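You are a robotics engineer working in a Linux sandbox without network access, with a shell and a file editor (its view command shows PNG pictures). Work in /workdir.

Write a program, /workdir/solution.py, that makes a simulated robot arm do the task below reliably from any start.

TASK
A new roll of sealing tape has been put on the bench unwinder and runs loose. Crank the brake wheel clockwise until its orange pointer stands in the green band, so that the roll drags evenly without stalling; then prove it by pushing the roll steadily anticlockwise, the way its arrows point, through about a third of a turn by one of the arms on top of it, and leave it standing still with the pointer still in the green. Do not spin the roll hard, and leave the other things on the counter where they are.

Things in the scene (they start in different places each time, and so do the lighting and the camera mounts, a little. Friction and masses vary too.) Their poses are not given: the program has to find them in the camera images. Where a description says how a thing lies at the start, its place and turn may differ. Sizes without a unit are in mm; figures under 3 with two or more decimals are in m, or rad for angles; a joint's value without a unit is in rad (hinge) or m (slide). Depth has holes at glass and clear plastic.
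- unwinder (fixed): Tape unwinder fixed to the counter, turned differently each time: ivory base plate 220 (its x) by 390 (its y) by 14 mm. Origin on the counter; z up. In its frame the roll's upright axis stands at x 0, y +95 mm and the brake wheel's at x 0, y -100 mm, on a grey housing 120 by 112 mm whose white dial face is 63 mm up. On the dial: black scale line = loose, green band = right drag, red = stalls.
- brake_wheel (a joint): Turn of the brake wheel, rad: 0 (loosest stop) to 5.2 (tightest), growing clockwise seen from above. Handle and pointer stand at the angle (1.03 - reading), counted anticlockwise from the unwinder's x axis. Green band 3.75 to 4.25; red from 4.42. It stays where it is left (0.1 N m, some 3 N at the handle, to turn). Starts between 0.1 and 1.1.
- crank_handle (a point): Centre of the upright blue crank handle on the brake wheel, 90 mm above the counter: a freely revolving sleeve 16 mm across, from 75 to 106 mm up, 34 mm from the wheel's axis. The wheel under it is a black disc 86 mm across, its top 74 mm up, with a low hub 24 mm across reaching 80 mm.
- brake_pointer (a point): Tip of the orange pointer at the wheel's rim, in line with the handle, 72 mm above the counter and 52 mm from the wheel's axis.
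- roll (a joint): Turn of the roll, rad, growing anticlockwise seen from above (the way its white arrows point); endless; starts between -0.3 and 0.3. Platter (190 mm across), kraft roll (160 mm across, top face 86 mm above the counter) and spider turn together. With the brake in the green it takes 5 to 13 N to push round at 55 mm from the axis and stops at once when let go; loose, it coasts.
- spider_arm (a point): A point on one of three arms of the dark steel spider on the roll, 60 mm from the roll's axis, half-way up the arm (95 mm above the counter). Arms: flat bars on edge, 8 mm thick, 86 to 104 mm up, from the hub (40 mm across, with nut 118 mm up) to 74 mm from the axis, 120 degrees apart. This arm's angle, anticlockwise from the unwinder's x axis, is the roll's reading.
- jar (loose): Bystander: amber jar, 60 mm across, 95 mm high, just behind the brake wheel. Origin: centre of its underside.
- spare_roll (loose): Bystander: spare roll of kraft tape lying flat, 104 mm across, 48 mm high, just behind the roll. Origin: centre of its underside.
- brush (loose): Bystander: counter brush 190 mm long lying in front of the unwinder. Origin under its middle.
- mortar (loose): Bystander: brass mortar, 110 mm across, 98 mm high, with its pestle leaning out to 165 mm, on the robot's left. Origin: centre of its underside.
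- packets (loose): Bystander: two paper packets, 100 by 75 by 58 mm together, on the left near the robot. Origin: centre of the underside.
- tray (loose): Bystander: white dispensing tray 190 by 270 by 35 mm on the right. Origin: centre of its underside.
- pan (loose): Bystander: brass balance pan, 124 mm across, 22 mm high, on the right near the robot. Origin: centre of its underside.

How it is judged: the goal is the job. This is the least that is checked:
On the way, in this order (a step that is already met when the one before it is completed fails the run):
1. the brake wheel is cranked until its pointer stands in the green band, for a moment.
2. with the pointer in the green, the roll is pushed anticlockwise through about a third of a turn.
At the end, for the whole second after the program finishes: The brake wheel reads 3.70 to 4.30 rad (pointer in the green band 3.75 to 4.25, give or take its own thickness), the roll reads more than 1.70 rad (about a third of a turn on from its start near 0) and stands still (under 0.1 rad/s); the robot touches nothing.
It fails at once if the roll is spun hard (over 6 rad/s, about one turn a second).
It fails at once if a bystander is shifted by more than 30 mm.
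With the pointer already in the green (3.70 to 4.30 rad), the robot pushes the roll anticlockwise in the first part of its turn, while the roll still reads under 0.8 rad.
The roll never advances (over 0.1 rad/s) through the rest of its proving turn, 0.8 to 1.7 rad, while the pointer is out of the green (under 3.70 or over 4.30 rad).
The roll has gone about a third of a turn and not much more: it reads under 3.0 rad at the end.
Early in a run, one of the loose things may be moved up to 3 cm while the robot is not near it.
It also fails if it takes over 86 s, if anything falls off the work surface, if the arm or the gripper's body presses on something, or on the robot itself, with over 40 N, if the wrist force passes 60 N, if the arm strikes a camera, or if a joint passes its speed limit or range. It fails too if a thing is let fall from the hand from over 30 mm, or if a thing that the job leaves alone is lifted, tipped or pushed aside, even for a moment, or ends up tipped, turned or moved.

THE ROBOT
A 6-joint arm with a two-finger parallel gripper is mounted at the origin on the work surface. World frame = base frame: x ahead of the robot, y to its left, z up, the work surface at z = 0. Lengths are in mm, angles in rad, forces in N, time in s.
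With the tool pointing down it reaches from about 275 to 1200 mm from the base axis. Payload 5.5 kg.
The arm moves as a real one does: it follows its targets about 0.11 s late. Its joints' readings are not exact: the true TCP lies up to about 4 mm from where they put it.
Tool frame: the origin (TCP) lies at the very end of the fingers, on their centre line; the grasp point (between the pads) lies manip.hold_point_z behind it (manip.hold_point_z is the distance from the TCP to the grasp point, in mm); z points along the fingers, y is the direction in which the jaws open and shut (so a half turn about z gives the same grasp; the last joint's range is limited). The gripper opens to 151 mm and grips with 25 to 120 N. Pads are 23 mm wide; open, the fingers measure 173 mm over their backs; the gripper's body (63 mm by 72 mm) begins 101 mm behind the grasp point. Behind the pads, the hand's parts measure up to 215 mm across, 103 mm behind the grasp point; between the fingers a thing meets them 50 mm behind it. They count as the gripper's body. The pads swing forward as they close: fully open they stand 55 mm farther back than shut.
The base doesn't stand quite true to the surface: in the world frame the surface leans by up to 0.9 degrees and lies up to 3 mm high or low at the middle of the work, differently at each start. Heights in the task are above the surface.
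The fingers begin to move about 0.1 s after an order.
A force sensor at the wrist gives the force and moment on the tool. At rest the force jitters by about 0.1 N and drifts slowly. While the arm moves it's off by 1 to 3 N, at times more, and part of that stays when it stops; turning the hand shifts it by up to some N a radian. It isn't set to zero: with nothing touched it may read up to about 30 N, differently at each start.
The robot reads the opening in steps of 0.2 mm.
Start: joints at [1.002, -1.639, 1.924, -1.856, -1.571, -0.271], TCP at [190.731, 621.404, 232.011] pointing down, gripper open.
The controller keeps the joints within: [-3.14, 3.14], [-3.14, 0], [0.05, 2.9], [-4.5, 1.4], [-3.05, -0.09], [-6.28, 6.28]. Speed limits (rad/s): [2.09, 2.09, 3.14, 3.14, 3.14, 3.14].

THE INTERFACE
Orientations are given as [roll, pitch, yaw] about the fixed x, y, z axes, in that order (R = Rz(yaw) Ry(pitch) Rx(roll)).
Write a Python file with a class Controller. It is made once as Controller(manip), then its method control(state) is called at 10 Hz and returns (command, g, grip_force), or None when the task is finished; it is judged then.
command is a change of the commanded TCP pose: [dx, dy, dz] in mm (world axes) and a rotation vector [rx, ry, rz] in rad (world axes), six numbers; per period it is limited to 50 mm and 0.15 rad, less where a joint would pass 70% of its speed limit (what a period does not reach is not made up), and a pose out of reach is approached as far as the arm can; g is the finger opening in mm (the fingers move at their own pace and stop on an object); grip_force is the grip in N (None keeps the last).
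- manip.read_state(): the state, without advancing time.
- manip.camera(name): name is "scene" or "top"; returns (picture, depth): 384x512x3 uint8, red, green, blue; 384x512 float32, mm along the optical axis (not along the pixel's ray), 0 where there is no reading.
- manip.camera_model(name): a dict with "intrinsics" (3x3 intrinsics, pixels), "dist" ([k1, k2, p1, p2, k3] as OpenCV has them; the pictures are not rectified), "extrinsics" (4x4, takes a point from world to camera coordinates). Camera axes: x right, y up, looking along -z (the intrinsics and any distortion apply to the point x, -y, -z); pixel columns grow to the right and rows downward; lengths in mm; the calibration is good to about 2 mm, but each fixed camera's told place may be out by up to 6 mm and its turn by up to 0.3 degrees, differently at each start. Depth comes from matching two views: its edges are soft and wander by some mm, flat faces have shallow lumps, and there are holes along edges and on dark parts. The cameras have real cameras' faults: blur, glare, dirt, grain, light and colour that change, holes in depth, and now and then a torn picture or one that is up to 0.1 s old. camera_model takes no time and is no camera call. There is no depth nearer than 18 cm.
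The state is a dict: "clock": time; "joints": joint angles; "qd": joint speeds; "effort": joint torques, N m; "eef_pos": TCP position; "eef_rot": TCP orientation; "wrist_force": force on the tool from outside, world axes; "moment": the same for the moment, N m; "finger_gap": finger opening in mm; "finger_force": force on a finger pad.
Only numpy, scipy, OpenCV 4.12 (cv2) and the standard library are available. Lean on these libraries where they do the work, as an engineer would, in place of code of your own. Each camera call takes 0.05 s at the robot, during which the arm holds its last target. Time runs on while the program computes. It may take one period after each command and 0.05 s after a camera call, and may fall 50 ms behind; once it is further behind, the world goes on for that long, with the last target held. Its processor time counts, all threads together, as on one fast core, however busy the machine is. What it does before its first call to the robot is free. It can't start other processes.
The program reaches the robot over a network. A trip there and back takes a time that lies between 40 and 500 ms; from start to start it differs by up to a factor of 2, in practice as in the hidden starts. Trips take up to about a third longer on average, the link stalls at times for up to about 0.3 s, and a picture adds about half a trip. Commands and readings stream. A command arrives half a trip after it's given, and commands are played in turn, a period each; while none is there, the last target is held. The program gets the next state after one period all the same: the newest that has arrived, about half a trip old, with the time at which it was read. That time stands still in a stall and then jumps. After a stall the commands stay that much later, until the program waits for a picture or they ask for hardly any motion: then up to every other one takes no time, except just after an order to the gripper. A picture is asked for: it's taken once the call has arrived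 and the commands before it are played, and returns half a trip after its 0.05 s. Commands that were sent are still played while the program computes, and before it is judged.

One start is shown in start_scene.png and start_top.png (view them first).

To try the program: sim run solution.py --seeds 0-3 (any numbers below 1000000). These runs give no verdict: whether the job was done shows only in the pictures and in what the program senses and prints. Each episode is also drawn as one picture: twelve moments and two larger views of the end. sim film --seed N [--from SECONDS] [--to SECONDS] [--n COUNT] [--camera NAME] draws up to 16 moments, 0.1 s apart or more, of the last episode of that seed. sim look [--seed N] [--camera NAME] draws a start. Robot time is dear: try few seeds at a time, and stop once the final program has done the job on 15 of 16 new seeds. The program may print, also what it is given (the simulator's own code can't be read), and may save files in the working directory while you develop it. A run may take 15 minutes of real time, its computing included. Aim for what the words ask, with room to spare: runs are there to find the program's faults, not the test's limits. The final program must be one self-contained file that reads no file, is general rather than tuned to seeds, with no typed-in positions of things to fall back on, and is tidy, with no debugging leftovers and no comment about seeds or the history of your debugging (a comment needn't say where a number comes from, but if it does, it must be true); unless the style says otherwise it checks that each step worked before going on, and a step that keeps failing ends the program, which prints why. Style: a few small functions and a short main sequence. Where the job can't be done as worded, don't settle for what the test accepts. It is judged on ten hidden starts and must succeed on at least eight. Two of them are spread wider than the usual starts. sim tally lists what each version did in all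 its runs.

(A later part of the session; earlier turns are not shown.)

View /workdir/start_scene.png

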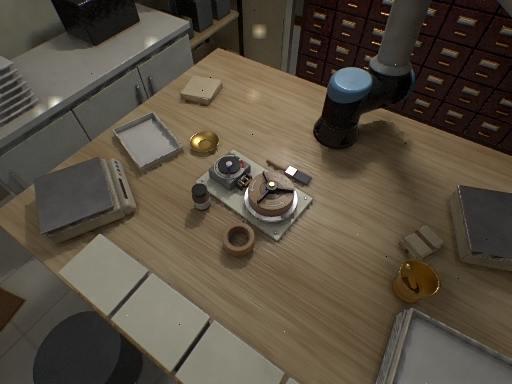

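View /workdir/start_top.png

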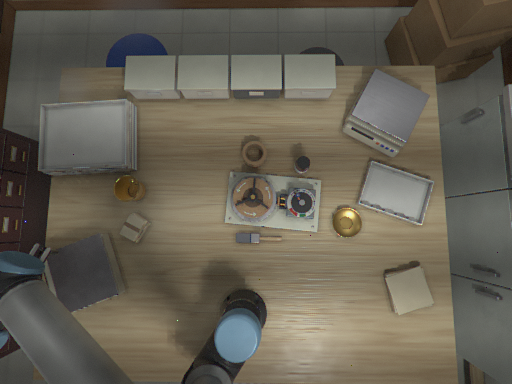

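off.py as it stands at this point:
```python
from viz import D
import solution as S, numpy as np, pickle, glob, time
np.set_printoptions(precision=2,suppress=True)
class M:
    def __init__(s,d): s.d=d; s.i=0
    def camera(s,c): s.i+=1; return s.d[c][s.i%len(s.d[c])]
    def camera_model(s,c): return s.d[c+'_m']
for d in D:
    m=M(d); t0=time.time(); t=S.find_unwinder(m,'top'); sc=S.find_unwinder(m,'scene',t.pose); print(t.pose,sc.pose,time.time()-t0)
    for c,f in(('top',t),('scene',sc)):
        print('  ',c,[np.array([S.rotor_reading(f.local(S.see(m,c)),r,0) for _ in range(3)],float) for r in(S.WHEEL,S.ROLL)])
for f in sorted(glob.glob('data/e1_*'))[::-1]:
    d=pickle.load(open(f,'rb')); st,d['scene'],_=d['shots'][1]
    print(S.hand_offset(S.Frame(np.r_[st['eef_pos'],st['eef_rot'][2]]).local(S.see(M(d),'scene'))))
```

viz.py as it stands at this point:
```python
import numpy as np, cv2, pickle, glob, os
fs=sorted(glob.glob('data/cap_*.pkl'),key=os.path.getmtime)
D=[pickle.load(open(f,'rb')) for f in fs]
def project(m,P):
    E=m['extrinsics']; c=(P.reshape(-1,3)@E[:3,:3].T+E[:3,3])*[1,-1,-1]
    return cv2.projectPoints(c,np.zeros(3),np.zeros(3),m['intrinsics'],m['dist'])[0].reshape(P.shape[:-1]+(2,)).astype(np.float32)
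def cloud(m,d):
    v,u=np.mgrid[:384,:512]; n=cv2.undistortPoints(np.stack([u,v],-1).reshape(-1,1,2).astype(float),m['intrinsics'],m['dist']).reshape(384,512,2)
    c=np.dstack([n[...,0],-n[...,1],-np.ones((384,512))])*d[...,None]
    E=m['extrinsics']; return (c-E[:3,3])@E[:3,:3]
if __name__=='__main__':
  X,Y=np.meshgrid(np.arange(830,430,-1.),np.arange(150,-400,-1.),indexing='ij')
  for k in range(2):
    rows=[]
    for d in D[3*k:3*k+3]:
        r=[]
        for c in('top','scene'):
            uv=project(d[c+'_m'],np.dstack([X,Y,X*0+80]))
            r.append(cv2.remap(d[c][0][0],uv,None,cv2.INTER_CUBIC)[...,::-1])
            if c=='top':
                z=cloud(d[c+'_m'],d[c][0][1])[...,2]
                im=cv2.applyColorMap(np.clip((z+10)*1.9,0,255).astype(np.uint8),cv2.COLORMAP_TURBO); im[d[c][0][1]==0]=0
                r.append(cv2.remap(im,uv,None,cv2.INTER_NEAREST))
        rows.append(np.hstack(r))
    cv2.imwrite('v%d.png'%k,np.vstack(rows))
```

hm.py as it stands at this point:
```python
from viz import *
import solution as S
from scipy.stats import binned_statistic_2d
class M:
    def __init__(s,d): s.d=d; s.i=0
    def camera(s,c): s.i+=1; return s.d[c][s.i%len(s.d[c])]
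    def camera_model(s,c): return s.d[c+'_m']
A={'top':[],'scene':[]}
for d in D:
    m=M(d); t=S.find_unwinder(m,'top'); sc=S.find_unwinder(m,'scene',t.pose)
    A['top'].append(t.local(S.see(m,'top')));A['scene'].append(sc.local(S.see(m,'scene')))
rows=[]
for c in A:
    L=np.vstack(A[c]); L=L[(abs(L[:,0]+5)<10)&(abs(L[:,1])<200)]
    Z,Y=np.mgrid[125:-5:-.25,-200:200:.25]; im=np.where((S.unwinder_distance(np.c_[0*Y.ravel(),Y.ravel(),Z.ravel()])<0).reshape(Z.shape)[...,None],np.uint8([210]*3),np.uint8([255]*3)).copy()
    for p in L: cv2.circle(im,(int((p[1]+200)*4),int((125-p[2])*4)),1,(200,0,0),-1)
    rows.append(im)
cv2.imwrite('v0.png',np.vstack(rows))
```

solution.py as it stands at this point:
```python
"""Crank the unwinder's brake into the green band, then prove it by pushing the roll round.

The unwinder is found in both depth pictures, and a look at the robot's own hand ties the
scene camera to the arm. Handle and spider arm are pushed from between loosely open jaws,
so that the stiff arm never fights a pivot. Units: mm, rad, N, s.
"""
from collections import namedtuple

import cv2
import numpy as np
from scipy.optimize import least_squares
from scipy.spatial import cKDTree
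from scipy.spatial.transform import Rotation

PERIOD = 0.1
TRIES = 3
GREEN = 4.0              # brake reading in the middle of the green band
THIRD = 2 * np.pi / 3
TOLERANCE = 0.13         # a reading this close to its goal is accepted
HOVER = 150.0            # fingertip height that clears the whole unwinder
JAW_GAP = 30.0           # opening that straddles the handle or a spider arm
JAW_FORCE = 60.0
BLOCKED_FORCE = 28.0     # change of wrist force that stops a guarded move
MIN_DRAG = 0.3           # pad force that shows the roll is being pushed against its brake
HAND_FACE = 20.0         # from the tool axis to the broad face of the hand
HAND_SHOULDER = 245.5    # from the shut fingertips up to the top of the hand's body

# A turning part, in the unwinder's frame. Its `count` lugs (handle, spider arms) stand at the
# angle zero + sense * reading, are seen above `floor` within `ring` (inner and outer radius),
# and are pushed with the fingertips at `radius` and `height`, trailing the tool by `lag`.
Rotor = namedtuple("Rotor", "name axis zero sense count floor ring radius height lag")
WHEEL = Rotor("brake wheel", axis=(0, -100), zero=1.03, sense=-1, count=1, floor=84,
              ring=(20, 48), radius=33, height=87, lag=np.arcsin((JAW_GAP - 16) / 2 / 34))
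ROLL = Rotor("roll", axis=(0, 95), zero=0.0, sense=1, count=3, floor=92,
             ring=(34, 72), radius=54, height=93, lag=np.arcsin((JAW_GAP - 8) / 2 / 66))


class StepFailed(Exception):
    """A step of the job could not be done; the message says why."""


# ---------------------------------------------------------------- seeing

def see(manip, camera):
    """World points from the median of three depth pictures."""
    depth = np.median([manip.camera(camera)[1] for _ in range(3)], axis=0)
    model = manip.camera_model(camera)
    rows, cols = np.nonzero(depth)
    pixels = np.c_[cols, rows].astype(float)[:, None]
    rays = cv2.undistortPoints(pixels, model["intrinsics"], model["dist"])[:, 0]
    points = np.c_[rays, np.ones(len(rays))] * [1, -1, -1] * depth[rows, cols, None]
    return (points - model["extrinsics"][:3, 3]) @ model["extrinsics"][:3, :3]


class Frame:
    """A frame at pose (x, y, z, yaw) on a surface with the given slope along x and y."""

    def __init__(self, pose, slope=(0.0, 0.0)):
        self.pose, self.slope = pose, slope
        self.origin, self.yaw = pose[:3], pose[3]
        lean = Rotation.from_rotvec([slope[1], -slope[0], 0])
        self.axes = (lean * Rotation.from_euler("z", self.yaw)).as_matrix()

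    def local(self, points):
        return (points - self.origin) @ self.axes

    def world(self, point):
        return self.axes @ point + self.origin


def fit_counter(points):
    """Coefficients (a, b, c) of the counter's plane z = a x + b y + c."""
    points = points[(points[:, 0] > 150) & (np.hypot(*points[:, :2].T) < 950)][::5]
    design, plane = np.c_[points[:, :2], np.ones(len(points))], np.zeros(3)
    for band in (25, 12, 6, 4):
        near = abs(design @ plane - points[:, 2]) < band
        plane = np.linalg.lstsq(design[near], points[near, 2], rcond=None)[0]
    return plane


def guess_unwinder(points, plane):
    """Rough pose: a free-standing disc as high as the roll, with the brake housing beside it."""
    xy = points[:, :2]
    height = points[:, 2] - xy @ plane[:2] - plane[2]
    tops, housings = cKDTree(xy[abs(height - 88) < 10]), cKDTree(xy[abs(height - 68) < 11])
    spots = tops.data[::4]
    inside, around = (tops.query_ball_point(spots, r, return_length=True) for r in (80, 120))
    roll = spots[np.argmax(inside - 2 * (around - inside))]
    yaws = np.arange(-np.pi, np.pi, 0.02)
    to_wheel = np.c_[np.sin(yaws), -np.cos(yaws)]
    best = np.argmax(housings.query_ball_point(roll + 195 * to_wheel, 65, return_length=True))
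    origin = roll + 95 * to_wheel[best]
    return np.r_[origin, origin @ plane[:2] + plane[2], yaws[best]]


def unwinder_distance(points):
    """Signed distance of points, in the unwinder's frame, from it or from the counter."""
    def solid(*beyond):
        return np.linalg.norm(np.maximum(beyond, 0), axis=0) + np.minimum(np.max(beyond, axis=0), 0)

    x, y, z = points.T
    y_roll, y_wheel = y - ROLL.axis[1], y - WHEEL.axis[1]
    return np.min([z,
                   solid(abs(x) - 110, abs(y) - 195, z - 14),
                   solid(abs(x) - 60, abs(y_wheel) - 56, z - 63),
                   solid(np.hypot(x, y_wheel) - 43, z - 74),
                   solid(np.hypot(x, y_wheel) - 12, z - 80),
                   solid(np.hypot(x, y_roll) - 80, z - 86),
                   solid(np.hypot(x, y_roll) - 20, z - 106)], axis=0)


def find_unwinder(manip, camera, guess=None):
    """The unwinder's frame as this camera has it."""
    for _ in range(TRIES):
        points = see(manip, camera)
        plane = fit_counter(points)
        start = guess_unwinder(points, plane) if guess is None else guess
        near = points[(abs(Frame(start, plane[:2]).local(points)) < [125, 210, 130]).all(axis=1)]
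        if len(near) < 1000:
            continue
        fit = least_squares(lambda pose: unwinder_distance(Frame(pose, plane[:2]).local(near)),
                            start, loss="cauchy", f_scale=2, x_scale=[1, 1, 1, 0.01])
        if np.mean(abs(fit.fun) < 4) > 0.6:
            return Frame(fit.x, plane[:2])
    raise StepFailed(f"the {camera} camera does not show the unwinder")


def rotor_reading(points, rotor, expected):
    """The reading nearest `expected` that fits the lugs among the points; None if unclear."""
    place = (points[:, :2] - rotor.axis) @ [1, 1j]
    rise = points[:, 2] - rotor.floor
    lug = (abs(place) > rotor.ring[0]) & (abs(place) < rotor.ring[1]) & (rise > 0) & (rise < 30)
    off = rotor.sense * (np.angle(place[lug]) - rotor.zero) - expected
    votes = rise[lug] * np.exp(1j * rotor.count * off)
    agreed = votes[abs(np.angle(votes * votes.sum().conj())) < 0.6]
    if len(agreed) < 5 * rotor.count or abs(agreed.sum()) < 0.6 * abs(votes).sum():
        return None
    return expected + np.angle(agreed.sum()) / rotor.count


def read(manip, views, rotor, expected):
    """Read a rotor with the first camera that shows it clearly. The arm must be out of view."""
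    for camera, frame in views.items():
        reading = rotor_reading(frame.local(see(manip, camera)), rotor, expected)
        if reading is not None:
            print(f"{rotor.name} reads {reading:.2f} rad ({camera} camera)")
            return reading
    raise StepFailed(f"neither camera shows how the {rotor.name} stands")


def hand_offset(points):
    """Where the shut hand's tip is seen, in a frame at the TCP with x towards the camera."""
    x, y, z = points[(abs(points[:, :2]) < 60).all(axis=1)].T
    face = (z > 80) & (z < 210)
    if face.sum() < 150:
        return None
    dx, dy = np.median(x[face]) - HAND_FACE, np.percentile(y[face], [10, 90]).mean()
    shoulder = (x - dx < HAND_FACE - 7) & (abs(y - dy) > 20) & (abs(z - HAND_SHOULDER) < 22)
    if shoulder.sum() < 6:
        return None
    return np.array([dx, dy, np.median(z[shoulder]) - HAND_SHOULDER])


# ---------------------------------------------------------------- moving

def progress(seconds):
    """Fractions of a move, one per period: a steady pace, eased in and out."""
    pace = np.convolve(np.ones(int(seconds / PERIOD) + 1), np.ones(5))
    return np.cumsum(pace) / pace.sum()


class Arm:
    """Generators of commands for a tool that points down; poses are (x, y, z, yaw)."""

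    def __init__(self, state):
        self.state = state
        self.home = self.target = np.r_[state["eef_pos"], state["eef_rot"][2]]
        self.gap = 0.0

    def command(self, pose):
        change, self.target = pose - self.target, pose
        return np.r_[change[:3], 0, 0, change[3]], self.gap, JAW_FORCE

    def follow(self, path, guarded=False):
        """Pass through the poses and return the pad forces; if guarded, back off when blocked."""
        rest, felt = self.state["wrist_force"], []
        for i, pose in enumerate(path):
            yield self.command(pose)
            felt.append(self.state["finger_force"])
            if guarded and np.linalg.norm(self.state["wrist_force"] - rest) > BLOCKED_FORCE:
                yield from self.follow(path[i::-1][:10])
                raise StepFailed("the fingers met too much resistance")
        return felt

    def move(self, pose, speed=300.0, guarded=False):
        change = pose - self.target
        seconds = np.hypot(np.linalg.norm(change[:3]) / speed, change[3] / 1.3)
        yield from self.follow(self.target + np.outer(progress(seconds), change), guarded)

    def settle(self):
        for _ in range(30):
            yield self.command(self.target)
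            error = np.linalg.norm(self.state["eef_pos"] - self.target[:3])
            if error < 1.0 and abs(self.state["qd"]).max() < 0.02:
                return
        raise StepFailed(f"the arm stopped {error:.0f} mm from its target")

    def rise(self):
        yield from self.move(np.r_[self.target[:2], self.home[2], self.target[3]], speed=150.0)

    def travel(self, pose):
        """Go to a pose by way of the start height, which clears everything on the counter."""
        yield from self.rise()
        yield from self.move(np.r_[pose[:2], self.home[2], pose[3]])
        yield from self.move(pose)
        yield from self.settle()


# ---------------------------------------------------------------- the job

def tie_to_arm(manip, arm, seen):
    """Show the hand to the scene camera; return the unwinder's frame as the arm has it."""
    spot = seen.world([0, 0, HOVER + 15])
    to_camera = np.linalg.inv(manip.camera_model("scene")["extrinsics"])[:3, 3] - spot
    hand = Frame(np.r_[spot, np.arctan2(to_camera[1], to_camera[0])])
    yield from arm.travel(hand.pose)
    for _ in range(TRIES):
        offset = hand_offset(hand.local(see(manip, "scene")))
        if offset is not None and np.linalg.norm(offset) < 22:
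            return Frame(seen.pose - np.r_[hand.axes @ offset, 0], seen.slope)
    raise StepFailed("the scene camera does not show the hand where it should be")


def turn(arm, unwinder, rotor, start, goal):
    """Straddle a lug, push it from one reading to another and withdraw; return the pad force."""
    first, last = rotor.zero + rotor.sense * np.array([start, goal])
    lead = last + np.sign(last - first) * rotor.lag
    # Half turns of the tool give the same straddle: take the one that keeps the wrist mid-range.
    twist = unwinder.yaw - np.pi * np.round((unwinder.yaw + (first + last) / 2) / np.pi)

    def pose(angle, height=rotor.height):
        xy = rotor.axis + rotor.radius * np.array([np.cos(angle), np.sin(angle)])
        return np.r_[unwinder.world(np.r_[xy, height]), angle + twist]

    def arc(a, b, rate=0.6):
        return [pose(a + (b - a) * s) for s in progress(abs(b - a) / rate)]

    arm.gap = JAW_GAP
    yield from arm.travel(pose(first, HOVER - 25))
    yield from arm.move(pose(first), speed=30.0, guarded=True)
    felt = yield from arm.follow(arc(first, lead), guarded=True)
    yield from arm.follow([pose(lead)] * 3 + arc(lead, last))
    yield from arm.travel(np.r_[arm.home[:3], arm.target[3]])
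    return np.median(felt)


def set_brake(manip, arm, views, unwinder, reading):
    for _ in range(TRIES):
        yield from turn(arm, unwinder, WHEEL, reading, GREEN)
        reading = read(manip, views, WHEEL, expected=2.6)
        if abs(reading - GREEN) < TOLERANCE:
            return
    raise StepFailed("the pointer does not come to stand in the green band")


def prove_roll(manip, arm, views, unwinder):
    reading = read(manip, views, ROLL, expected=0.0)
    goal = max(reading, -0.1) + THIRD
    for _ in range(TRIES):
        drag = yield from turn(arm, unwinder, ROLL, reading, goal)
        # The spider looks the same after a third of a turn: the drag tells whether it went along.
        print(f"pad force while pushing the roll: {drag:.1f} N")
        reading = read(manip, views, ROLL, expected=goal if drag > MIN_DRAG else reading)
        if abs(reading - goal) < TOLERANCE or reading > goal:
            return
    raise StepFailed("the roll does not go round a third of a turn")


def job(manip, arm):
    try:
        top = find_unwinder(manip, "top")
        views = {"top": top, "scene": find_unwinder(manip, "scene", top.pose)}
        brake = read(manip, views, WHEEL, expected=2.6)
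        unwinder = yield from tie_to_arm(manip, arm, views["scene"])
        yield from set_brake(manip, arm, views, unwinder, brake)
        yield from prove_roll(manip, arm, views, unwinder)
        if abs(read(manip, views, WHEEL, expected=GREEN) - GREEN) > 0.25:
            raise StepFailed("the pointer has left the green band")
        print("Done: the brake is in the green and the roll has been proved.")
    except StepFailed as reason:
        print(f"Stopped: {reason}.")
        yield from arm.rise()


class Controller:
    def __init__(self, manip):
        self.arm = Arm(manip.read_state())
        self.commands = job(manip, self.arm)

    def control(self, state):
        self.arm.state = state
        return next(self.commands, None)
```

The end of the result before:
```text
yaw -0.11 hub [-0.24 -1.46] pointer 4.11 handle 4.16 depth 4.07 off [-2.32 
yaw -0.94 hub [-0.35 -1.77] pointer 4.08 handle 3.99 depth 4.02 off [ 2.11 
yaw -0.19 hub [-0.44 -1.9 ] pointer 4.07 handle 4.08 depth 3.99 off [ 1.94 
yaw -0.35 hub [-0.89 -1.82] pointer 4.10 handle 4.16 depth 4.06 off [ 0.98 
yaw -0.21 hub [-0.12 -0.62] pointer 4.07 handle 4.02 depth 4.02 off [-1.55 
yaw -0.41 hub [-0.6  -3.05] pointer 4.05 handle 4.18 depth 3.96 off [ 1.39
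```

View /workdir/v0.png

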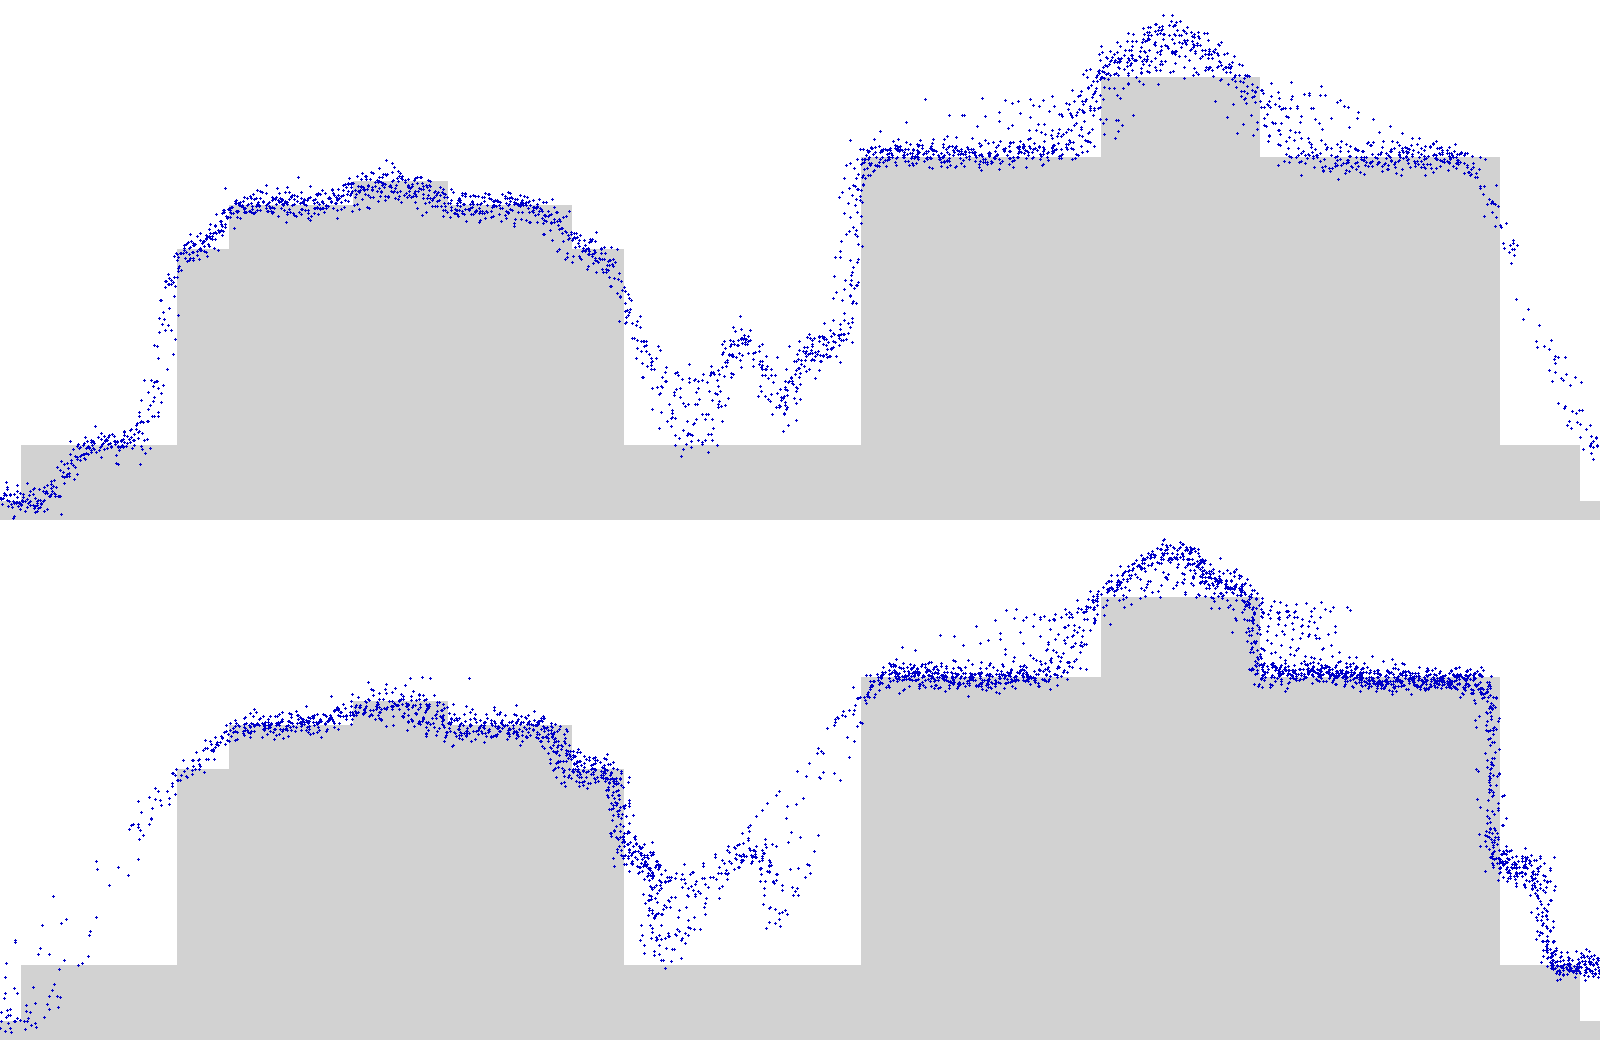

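```bash
cd /workdir; python3 - <<'E'
s=open('solution.py').read()
s=s.replace("abs(y) - 195, z - 14","abs(y - 10) - 195, z - 14")
s=s.replace("""                   solid(np.hypot(x, y_roll) - 80""","""                   solid(np.hypot(x, y_roll) - 95, z - 39),
                   solid(np.hypot(x, y_roll) - 80""").replace("[125, 210, 130]","[125, 220, 130]")
open('solution.py','w').write(s)
E
sed -i 's/-200:200:.25/-200:220:.25/; s/abs(L\[:,1\])<200/abs(L[:,1])<220/' hm.py; python3 hm.py; python3 col.py 6 | cut -c1-65; python3 off.py
```

View /workdir/v0.png

```text
yaw -0.11 hub [-0.32 -1.4 ] pointer 4.11 handle 4.15 depth 4.07 o
yaw -0.94 hub [-0.35 -0.94] pointer 4.07 handle 3.99 depth 4.04 o
yaw -0.20 hub [-0.28 -1.4 ] pointer 4.06 handle 4.07 depth 3.99 o
yaw -0.36 hub [-0.87 -0.83] pointer 4.09 handle 4.15 depth 4.08 o
yaw -0.21 hub [-0.27 -0.92] pointer 4.06 handle 4.02 depth 4.01 o
yaw -0.42 hub [-0.66 -1.4 ] pointer 4.05 handle 4.17 depth 4.00 o
[581.38  39.78   4.83  -0.36] [570.82  43.68  -3.4   -0.36] 0.20513486862182617
   top [array([0.72, 0.71, 0.72]), array([0.16, 0.15, 0.16])]
   scene [array([0.75, 0.75, 0.74]), array([0.14, 0.14, 0.14])]
[500.92 -49.58   0.46  -0.42] [498.98 -47.34  -5.25  -0.41] 0.2007918357849121
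   top [array([0.47, 0.47, 0.46]), array([-0.1, -0.1, -0.1])]
   scene [array([0.49, 0.48, 0.49]), array([-0.09, -0.09, -0.09])]
[565.76  52.12   5.49  -0.11] [554.83  50.06  10.77  -0.1 ] 0.20382022857666016
   top [array([0.62, 0.62, 0.63]), array([-0.11, -0.11, -0.11])]
   scene [array([0.62, 0.63, 0.62]), array([-0.12, -0.11, -0.12])]
[521.21 -93.54  -3.87  -0.94] [ 524.67 -103.47   -6.1    -0.94] 0.2283949851989746
   top [array([0.8 , 0.81, 0.79]), array([0.24, 0.24, 0.25])]
   scene [array([0.7 , 0.75, 0.72]), array([0.24, 0.25, 0.24])]
[520.04  35.57  -1.41  -0.21] [517.59  35.5    4.71  -0.2 ] 0.20407342910766602
   top [array([0.68, 0.69, 0.7 ]), array([-0.07, -0.07, -0.07])]
   scene [array([0.71, 0.69, 0.7 ]), array([-0.08, -0.07, -0.07])]
[495.85 101.7    1.12  -0.2 ] [495.08  98.12   4.78  -0.19] 0.18311834335327148
   top [array([0.21, 0.23, 0.2 ]), array([-0.08, -0.08, -0.07])]
   scene [array([0.17, 0.2 , 0.17]), array([-0.07, -0.08, -0.08])]
[-1.28  3.77  7.58]
[ 1.85 -0.33 -3.8 ]
```

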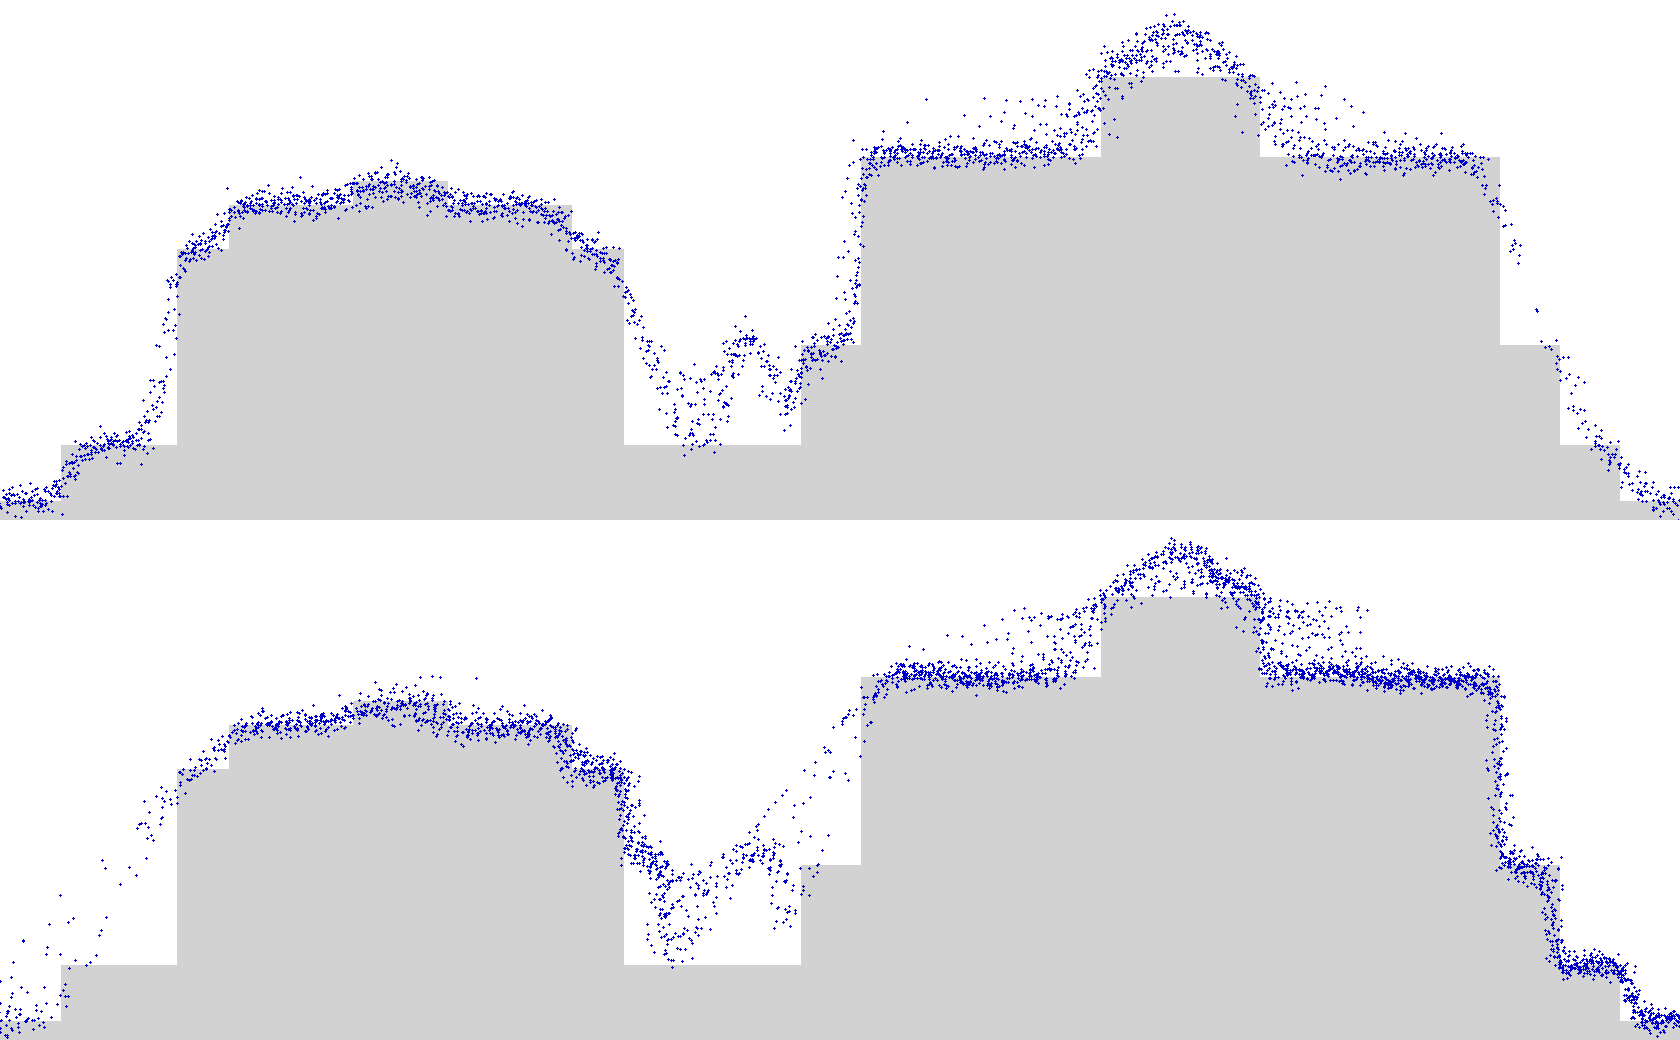

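```bash
cd /workdir; python3 - <<'E'
s=open('solution.py').read()
s=s.replace("""    for _ in range(TRIES):
        yield from turn(arm, unwinder, WHEEL, reading, GREEN)
        reading = read(manip, views, WHEEL, expected=2.6)
        if abs(reading - GREEN) < TOLERANCE:
            return
""","""    bias = 0.0
    for _ in range(TRIES):
        yield from turn(arm, unwinder, WHEEL, reading - bias, GREEN - bias)
        reading = read(manip, views, WHEEL, expected=MID_TRAVEL)
        miss = reading - GREEN
        if abs(miss) < TOLERANCE:
            return
        if abs(miss) < 0.35:  # a small miss is an aiming error, a large one a lost handle
            bias += miss
""").replace("expected=2.6","expected=MID_TRAVEL").replace("THIRD = 2","MID_TRAVEL = 2.6         # brake reading half-way between its stops\nTHIRD = 2")
s=s.replace("if abs(reading - goal) < TOLERANCE or reading > goal:","if reading > goal - TOLERANCE:")
open('solution.py','w').write(s)
E
grep -n "MID_TRAVEL\|z - 39" solution.py
cat solution.py tail.py | sed 's/return Frame(seen.pose - np.r_\[hand.axes @ offset, 0\]/return Frame(seen.pose - np.r_[hand.axes @ offset + 6*seen.axes[:,1], 0]/' > dev.py; grep -c "6\*seen" dev.py; sim run dev.py --seeds 4; python3 col.py 1
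cat > marg.py <<'E'
from viz import *
import solution as S
from scipy.spatial import cKDTree
class M:
    def __init__(s,d): s.d=d; s.i=0
    def camera(s,c): s.i+=1; return s.d[c][s.i%len(s.d[c])]
    def camera_model(s,c): return s.d[c+'_m']
for d in D:
    P=S.see(M(d),'top'); pl=S.fit_counter(P); h=P[:,2]-P[:,:2]@pl[:2]-pl[2]; t=cKDTree(P[abs(h-88)<10,:2]); sp=t.data[::4]
    a,b=(t.query_ball_point(sp,r,return_length=True) for r in(80,120)); s=a-2*(b-a); far=np.linalg.norm(sp-sp[s.argmax()],axis=1)>120
    F=S.find_unwinder(M(d),'top'); q=[]
    for c,f in(('top',F),('scene',S.find_unwinder(M(d),'scene',F.pose))):
        L=f.local(S.see(M(d),c)); L=L[(abs(L)<[125,220,130]).all(1)]; q.append(round(np.mean(abs(S.unwinder_distance(L))<4),2))
    print('roll score',s.max(),'next best',s[far].max(),'fit share',*q)
E
python3 marg.py
```

```text
18:MID_TRAVEL = 2.6         # brake reading half-way between its stops
109:                   solid(np.hypot(x, y_roll) - 95, z - 39),
263:        reading = read(manip, views, WHEEL, expected=MID_TRAVEL)
289:        brake = read(manip, views, WHEEL, expected=MID_TRAVEL)
1
seed 4: ran (62.34 s, 0.31 s of it while the program computed)
  peaks (forces smoothed over 0.04 s; joint_speed as a share of its limit): {'wrist_N': 5.76, 'joint_speed': 0.46}
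  printed:
    brake wheel reads 0.69 rad (top camera)
    brake wheel reads 3.78 rad (top camera)
    brake wheel reads 3.97 rad (top camera)
    roll reads -0.07 rad (top camera)
    pad force while pushing the roll: 1.9 N
    roll reads 2.09 rad (top camera)
    brake wheel reads 4.01 rad (top camera)
    Done: the brake is in the green and the roll has been proved.
seed 4 drawn, picture: /workdir/pics/film_15_4.png
1 run
yaw -0.21 hub [-0.06 -0.68] pointer 4.04 handle 4.00 depth 4.01 off [-1.55  3.18  5.88] 51 [249.01 254.73] onsets [0.08 0.18 0.23]
roll score 606 next best 210 fit share 0.88 0.88
roll score 636 next best 168 fit share 0.87 0.87
roll score 609 next best 199 fit share 0.88 0.88
roll score 657 next best 161 fit share 0.88 0.89
roll score 549 next best 184 fit share 0.87 0.88
roll score 642 next best 190 fit share 0.89 0.88
```

```bash
cd /workdir; sim run solution.py --seeds 100-105 | grep -v "drawn\|printed"
```

```text
seed 100: ran (49.21 s, 0.23 s of it while the program computed)
  peaks (forces smoothed over 0.04 s; joint_speed as a share of its limit): {'wrist_N': 4.36, 'joint_speed': 0.41}
    brake wheel reads 1.05 rad (top camera)
    brake wheel reads 3.97 rad (top camera)
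    roll reads -0.11 rad (top camera)
    pad force while pushing the roll: 1.4 N
    roll reads 1.99 rad (top camera)
    brake wheel reads 3.96 rad (top camera)
    Done: the brake is in the green and the roll has been proved.
seed 101: ran (51.66 s, 0.21 s of it while the program computed)
  peaks (forces smoothed over 0.04 s; joint_speed as a share of its limit): {'wrist_N': 4.76, 'joint_speed': 0.41}
    brake wheel reads 0.56 rad (top camera)
    brake wheel reads 3.95 rad (top camera)
    roll reads -0.25 rad (top camera)
    pad force while pushing the roll: 1.6 N
    roll reads 2.00 rad (top camera)
    brake wheel reads 3.92 rad (top camera)
    Done: the brake is in the green and the roll has been proved.
seed 102: ran (51.35 s, 0.22 s of it while the program computed)
  peaks (forces smoothed over 0.04 s; joint_speed as a share of its limit): {'wrist_N': 4.53, 'joint_speed': 0.43}
    brake wheel reads 0.87 rad (top camera)
    brake wheel reads 3.90 rad (top camera)
    roll reads -0.04 rad (top camera)
    pad force while pushing the roll: 1.3 N
    roll reads 2.06 rad (top camera)
    brake wheel reads 3.90 rad (top camera)
    Done: the brake is in the green and the roll has been proved.
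seed 103: ran (49.32 s, 0.24 s of it while the program computed)
  peaks (forces smoothed over 0.04 s; joint_speed as a share of its limit): {'wrist_N': 3.76, 'joint_speed': 0.42}
    brake wheel reads 0.97 rad (top camera)
    brake wheel reads 3.95 rad (top camera)
    roll reads -0.24 rad (top camera)
    pad force while pushing the roll: 1.3 N
    roll reads 2.01 rad (top camera)
    brake wheel reads 3.98 rad (top camera)
    Done: the brake is in the green and the roll has been proved.
seed 104: ran (50.66 s, 0.19 s of it while the program computed)
  peaks (forces smoothed over 0.04 s; joint_speed as a share of its limit): {'wrist_N': 4.57, 'joint_speed': 0.44}
    brake wheel reads 0.46 rad (top camera)
    brake wheel reads 3.95 rad (top camera)
    roll reads 0.14 rad (top camera)
    pad force while pushing the roll: 1.4 N
    roll reads 2.22 rad (top camera)
    brake wheel reads 3.97 rad (top camera)
    Done: the brake is in the green and the roll has been proved.
seed 105: ran (53.44 s, 0.2 s of it while the program computed)
  peaks (forces smoothed over 0.04 s; joint_speed as a share of its limit): {'wrist_N': 4.33, 'joint_speed': 0.43}
    brake wheel reads 0.65 rad (top camera)
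    brake wheel reads 4.05 rad (top camera)
    roll reads -0.19 rad (top camera)
    pad force while pushing the roll: 1.3 N
    roll reads 2.02 rad (top camera)
    brake wheel reads 4.04 rad (top camera)
    Done: the brake is in the green and the roll has been proved.
6 run
```

```bash
cd /workdir; sim run solution.py --seeds 106-110 | grep -v "drawn\|printed"
```

```text
seed 106: ran (48.15 s, 0.19 s of it while the program computed)
  peaks (forces smoothed over 0.04 s; joint_speed as a share of its limit): {'wrist_N': 4.83, 'joint_speed': 0.44}
    brake wheel reads 1.02 rad (top camera)
    brake wheel reads 3.95 rad (top camera)
    roll reads 0.05 rad (top camera)
    pad force while pushing the roll: 1.6 N
    roll reads 2.16 rad (top camera)
    brake wheel reads 3.92 rad (top camera)
    Done: the brake is in the green and the roll has been proved.
seed 107: ran (47.13 s, 0.23 s of it while the program computed)
  peaks (forces smoothed over 0.04 s; joint_speed as a share of its limit): {'wrist_N': 3.82, 'joint_speed': 0.4}
    brake wheel reads 0.75 rad (top camera)
    brake wheel reads 3.95 rad (top camera)
    roll reads -0.20 rad (top camera)
    pad force while pushing the roll: 1.3 N
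    roll reads 2.02 rad (top camera)
    brake wheel reads 3.98 rad (top camera)
    Done: the brake is in the green and the roll has been proved.
seed 108: ran (54.75 s, 0.24 s of it while the program computed)
  peaks (forces smoothed over 0.04 s; joint_speed as a share of its limit): {'wrist_N': 4.63, 'joint_speed': 0.42}
    brake wheel reads 0.39 rad (top camera)
    brake wheel reads 3.90 rad (top camera)
    roll reads 0.03 rad (top camera)
    pad force while pushing the roll: 1.5 N
    roll reads 2.14 rad (top camera)
    brake wheel reads 3.90 rad (top camera)
    Done: the brake is in the green and the roll has been proved.
seed 109: ran (50.28 s, 0.23 s of it while the program computed)
  peaks (forces smoothed over 0.04 s; joint_speed as a share of its limit): {'wrist_N': 4.04, 'joint_speed': 0.41}
    brake wheel reads 0.75 rad (top camera)
    brake wheel reads 4.03 rad (top camera)
    roll reads -0.18 rad (top camera)
    pad force while pushing the roll: 1.4 N
    roll reads 2.00 rad (top camera)
    brake wheel reads 3.98 rad (top camera)
    Done: the brake is in the green and the roll has been proved.
seed 110: ran (49.71 s, 0.19 s of it while the program computed)
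  peaks (forces smoothed over 0.04 s; joint_speed as a share of its limit): {'wrist_N': 3.67, 'joint_speed': 0.42}
    brake wheel reads 0.23 rad (top camera)
    brake wheel reads 3.96 rad (top camera)
    roll reads 0.24 rad (top camera)
    pad force while pushing the roll: 1.2 N
    roll reads 2.29 rad (top camera)
    brake wheel reads 4.00 rad (top camera)
    Done: the brake is in the green and the roll has been proved.
5 run
```

```bash
cd /workdir; sim tally; ls pics
```

```text
version 1, cap.py: 6 runs, on seeds 0-5; peak wrist force 0 N, highest fall 0 mm, largest shift of a thing to be left alone 0 mm
version 2, exp1.py: 2 runs, on seeds 0-1; peak wrist force 36 N, highest fall 0 mm, largest shift of a thing to be left alone 0 mm
version 3, dev.py: 2 runs, on seeds 0-1; peak wrist force 5 N, highest fall 0 mm, largest shift of a thing to be left alone 0 mm
version 4, dev.py: 4 runs, on seeds 2-5; peak wrist force 5 N, highest fall 0 mm, largest shift of a thing to be left alone 0 mm
version 5, dev.py: 1 runs, on seeds 4; peak wrist force 6 N, highest fall 0 mm, largest shift of a thing to be left alone 0 mm
version 6, solution.py as it stands: 11 runs, on seeds 100-110; peak wrist force 5 N, highest fall 0 mm, largest shift of a thing to be left alone 0 mm
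film_10_0.png
film_10_1.png
film_14_2.png
film_14_3.png
film_14_4.png
film_14_5.png
film_15_4.png
film_21_100.png
film_21_101.png
film_21_102.png
film_21_103.png
film_21_104.png
film_21_105.png
film_26_106.png
film_26_107.png
film_26_108.png
film_26_109.png
film_26_110.png
film_8_0.png
film_8_1.png
```

```bash
cd /workdir; sim run solution.py --seeds 111-115 | grep -v "drawn\|printed"; sim tally | tail -1
python3 - <<'E'
import cv2,glob,numpy as np
T=[]
for s in range(100,116):
    im=cv2.imread(glob.glob('pics/film_*_%d.png'%s)[0])[675:,:600]
    f=im.astype(float); red=cv2.GaussianBlur(f[...,2]-2*f[...,1]+f[...,0],(0,0),1.2)[150:330,240:440]
    y,x=np.unravel_index(red.argmax(),red.shape); y+=150;x+=240
    t=cv2.resize(im[y-32:y+18,x-16:x+34],(350,350),interpolation=cv2.INTER_CUBIC); cv2.putText(t,str(s),(5,22),0,.7,(0,255,255),2); T.append(t)
cv2.imwrite('v0.png',np.vstack([np.hstack(T[i:i+4]) for i in range(0,16,4)]))
E
```

View /workdir/v0.png

```text
seed 111: ran (54.51 s, 0.2 s of it while the program computed)
  peaks (forces smoothed over 0.04 s; joint_speed as a share of its limit): {'wrist_N': 3.61, 'joint_speed': 0.41}
    brake wheel reads 0.78 rad (top camera)
    brake wheel reads 4.05 rad (top camera)
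    roll reads -0.24 rad (top camera)
    pad force while pushing the roll: 1.3 N
    roll reads 2.00 rad (top camera)
    brake wheel reads 4.06 rad (top camera)
    Done: the brake is in the green and the roll has been proved.
seed 112: ran (50.79 s, 0.23 s of it while the program computed)
  peaks (forces smoothed over 0.04 s; joint_speed as a share of its limit): {'wrist_N': 4.5, 'joint_speed': 0.41}
    brake wheel reads 0.46 rad (top camera)
    brake wheel reads 3.94 rad (top camera)
    roll reads 0.26 rad (top camera)
    pad force while pushing the roll: 1.5 N
    roll reads 2.35 rad (top camera)
    brake wheel reads 3.94 rad (top camera)
    Done: the brake is in the green and the roll has been proved.
seed 113: ran (50.68 s, 0.22 s of it while the program computed)
  peaks (forces smoothed over 0.04 s; joint_speed as a share of its limit): {'wrist_N': 4.37, 'joint_speed': 0.42}
    brake wheel reads 0.26 rad (top camera)
    brake wheel reads 3.97 rad (top camera)
    roll reads -0.12 rad (top camera)
    pad force while pushing the roll: 1.4 N
    roll reads 2.02 rad (top camera)
    brake wheel reads 3.94 rad (top camera)
    Done: the brake is in the green and the roll has been proved.
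seed 114: ran (52.89 s, 0.22 s of it while the program computed)
  peaks (forces smoothed over 0.04 s; joint_speed as a share of its limit): {'wrist_N': 4.09, 'joint_speed': 0.42}
    brake wheel reads 0.24 rad (top camera)
    brake wheel reads 3.91 rad (top camera)
    roll reads -0.23 rad (top camera)
    pad force while pushing the roll: 1.4 N
    roll reads 2.00 rad (top camera)
    brake wheel reads 3.92 rad (top camera)
    Done: the brake is in the green and the roll has been proved.
seed 115: ran (52.73 s, 0.23 s of it while the program computed)
  peaks (forces smoothed over 0.04 s; joint_speed as a share of its limit): {'wrist_N': 4.57, 'joint_speed': 0.41}
    brake wheel reads 0.12 rad (top camera)
    brake wheel reads 3.91 rad (top camera)
    roll reads -0.22 rad (top camera)
    pad force while pushing the roll: 1.2 N
    roll reads 2.03 rad (top camera)
    brake wheel reads 3.90 rad (top camera)
    Done: the brake is in the green and the roll has been proved.
5 run
version 6, solution.py as it stands: 16 runs, on seeds 100-115; peak wrist force 5 N, highest fall 0 mm, largest shift of a thing to be left alone 0 mm
```

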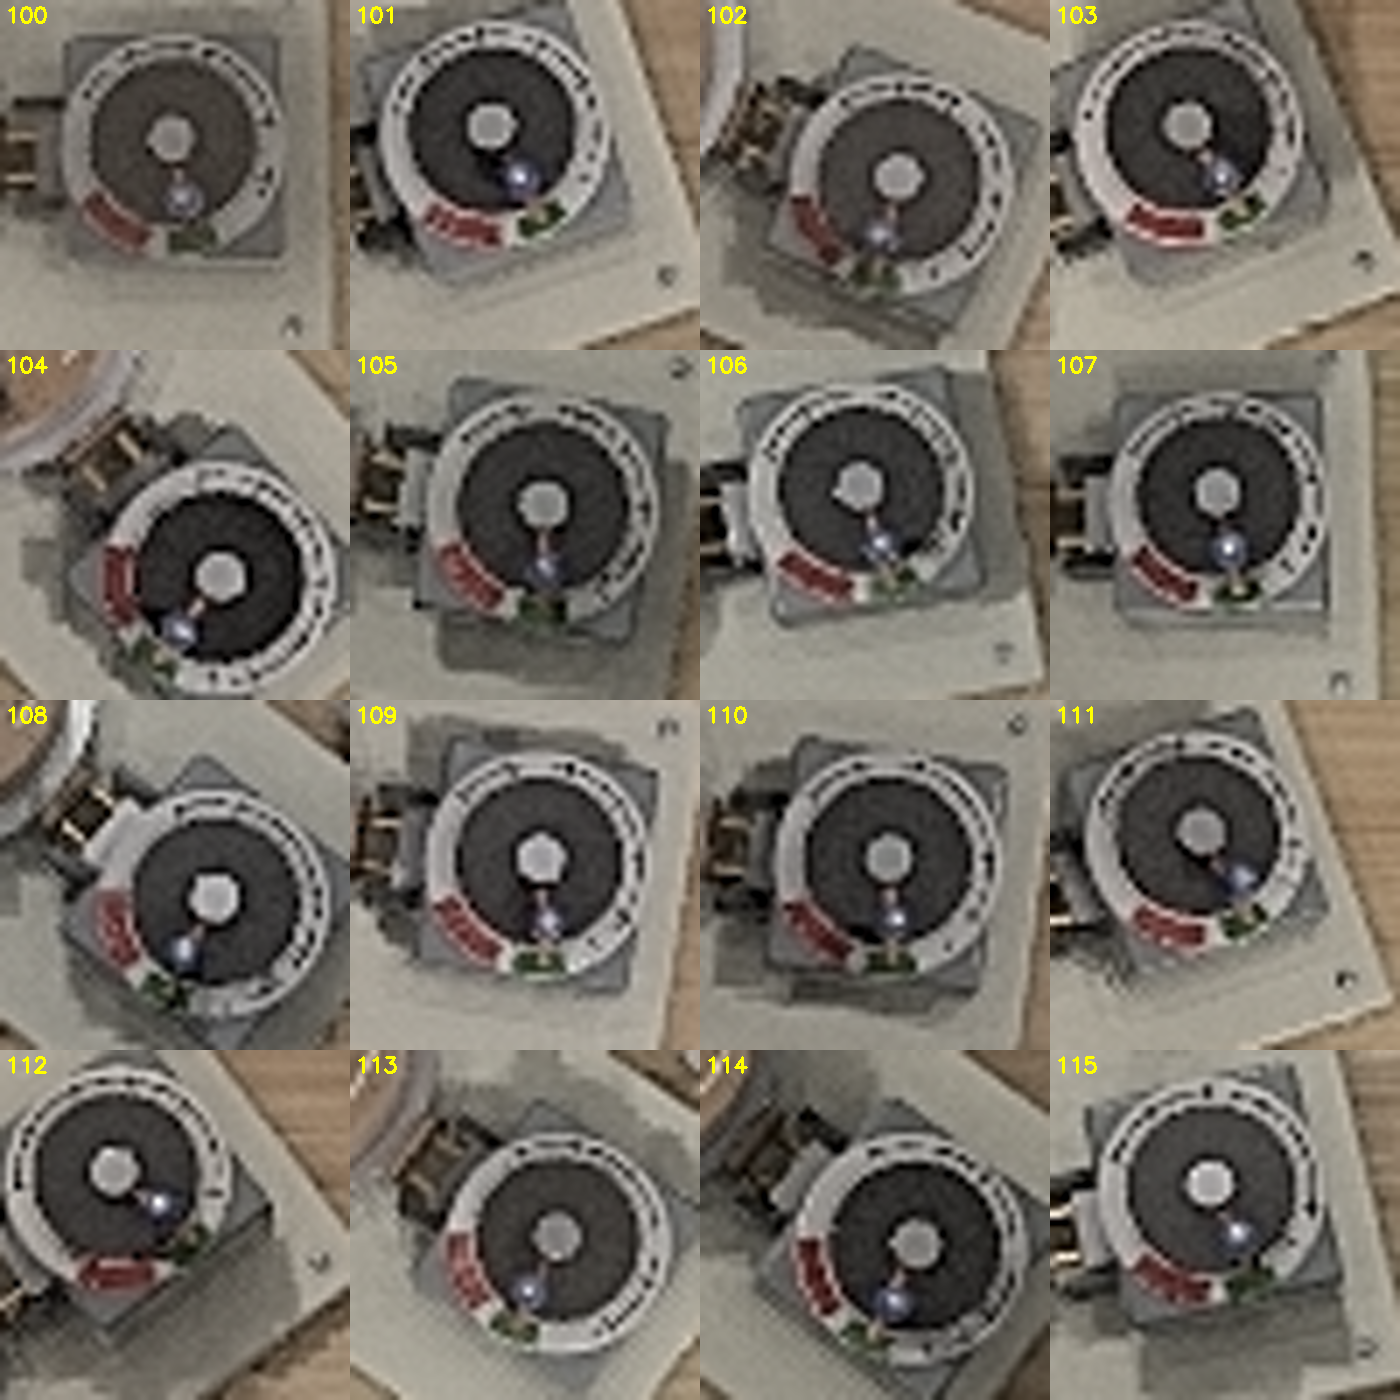

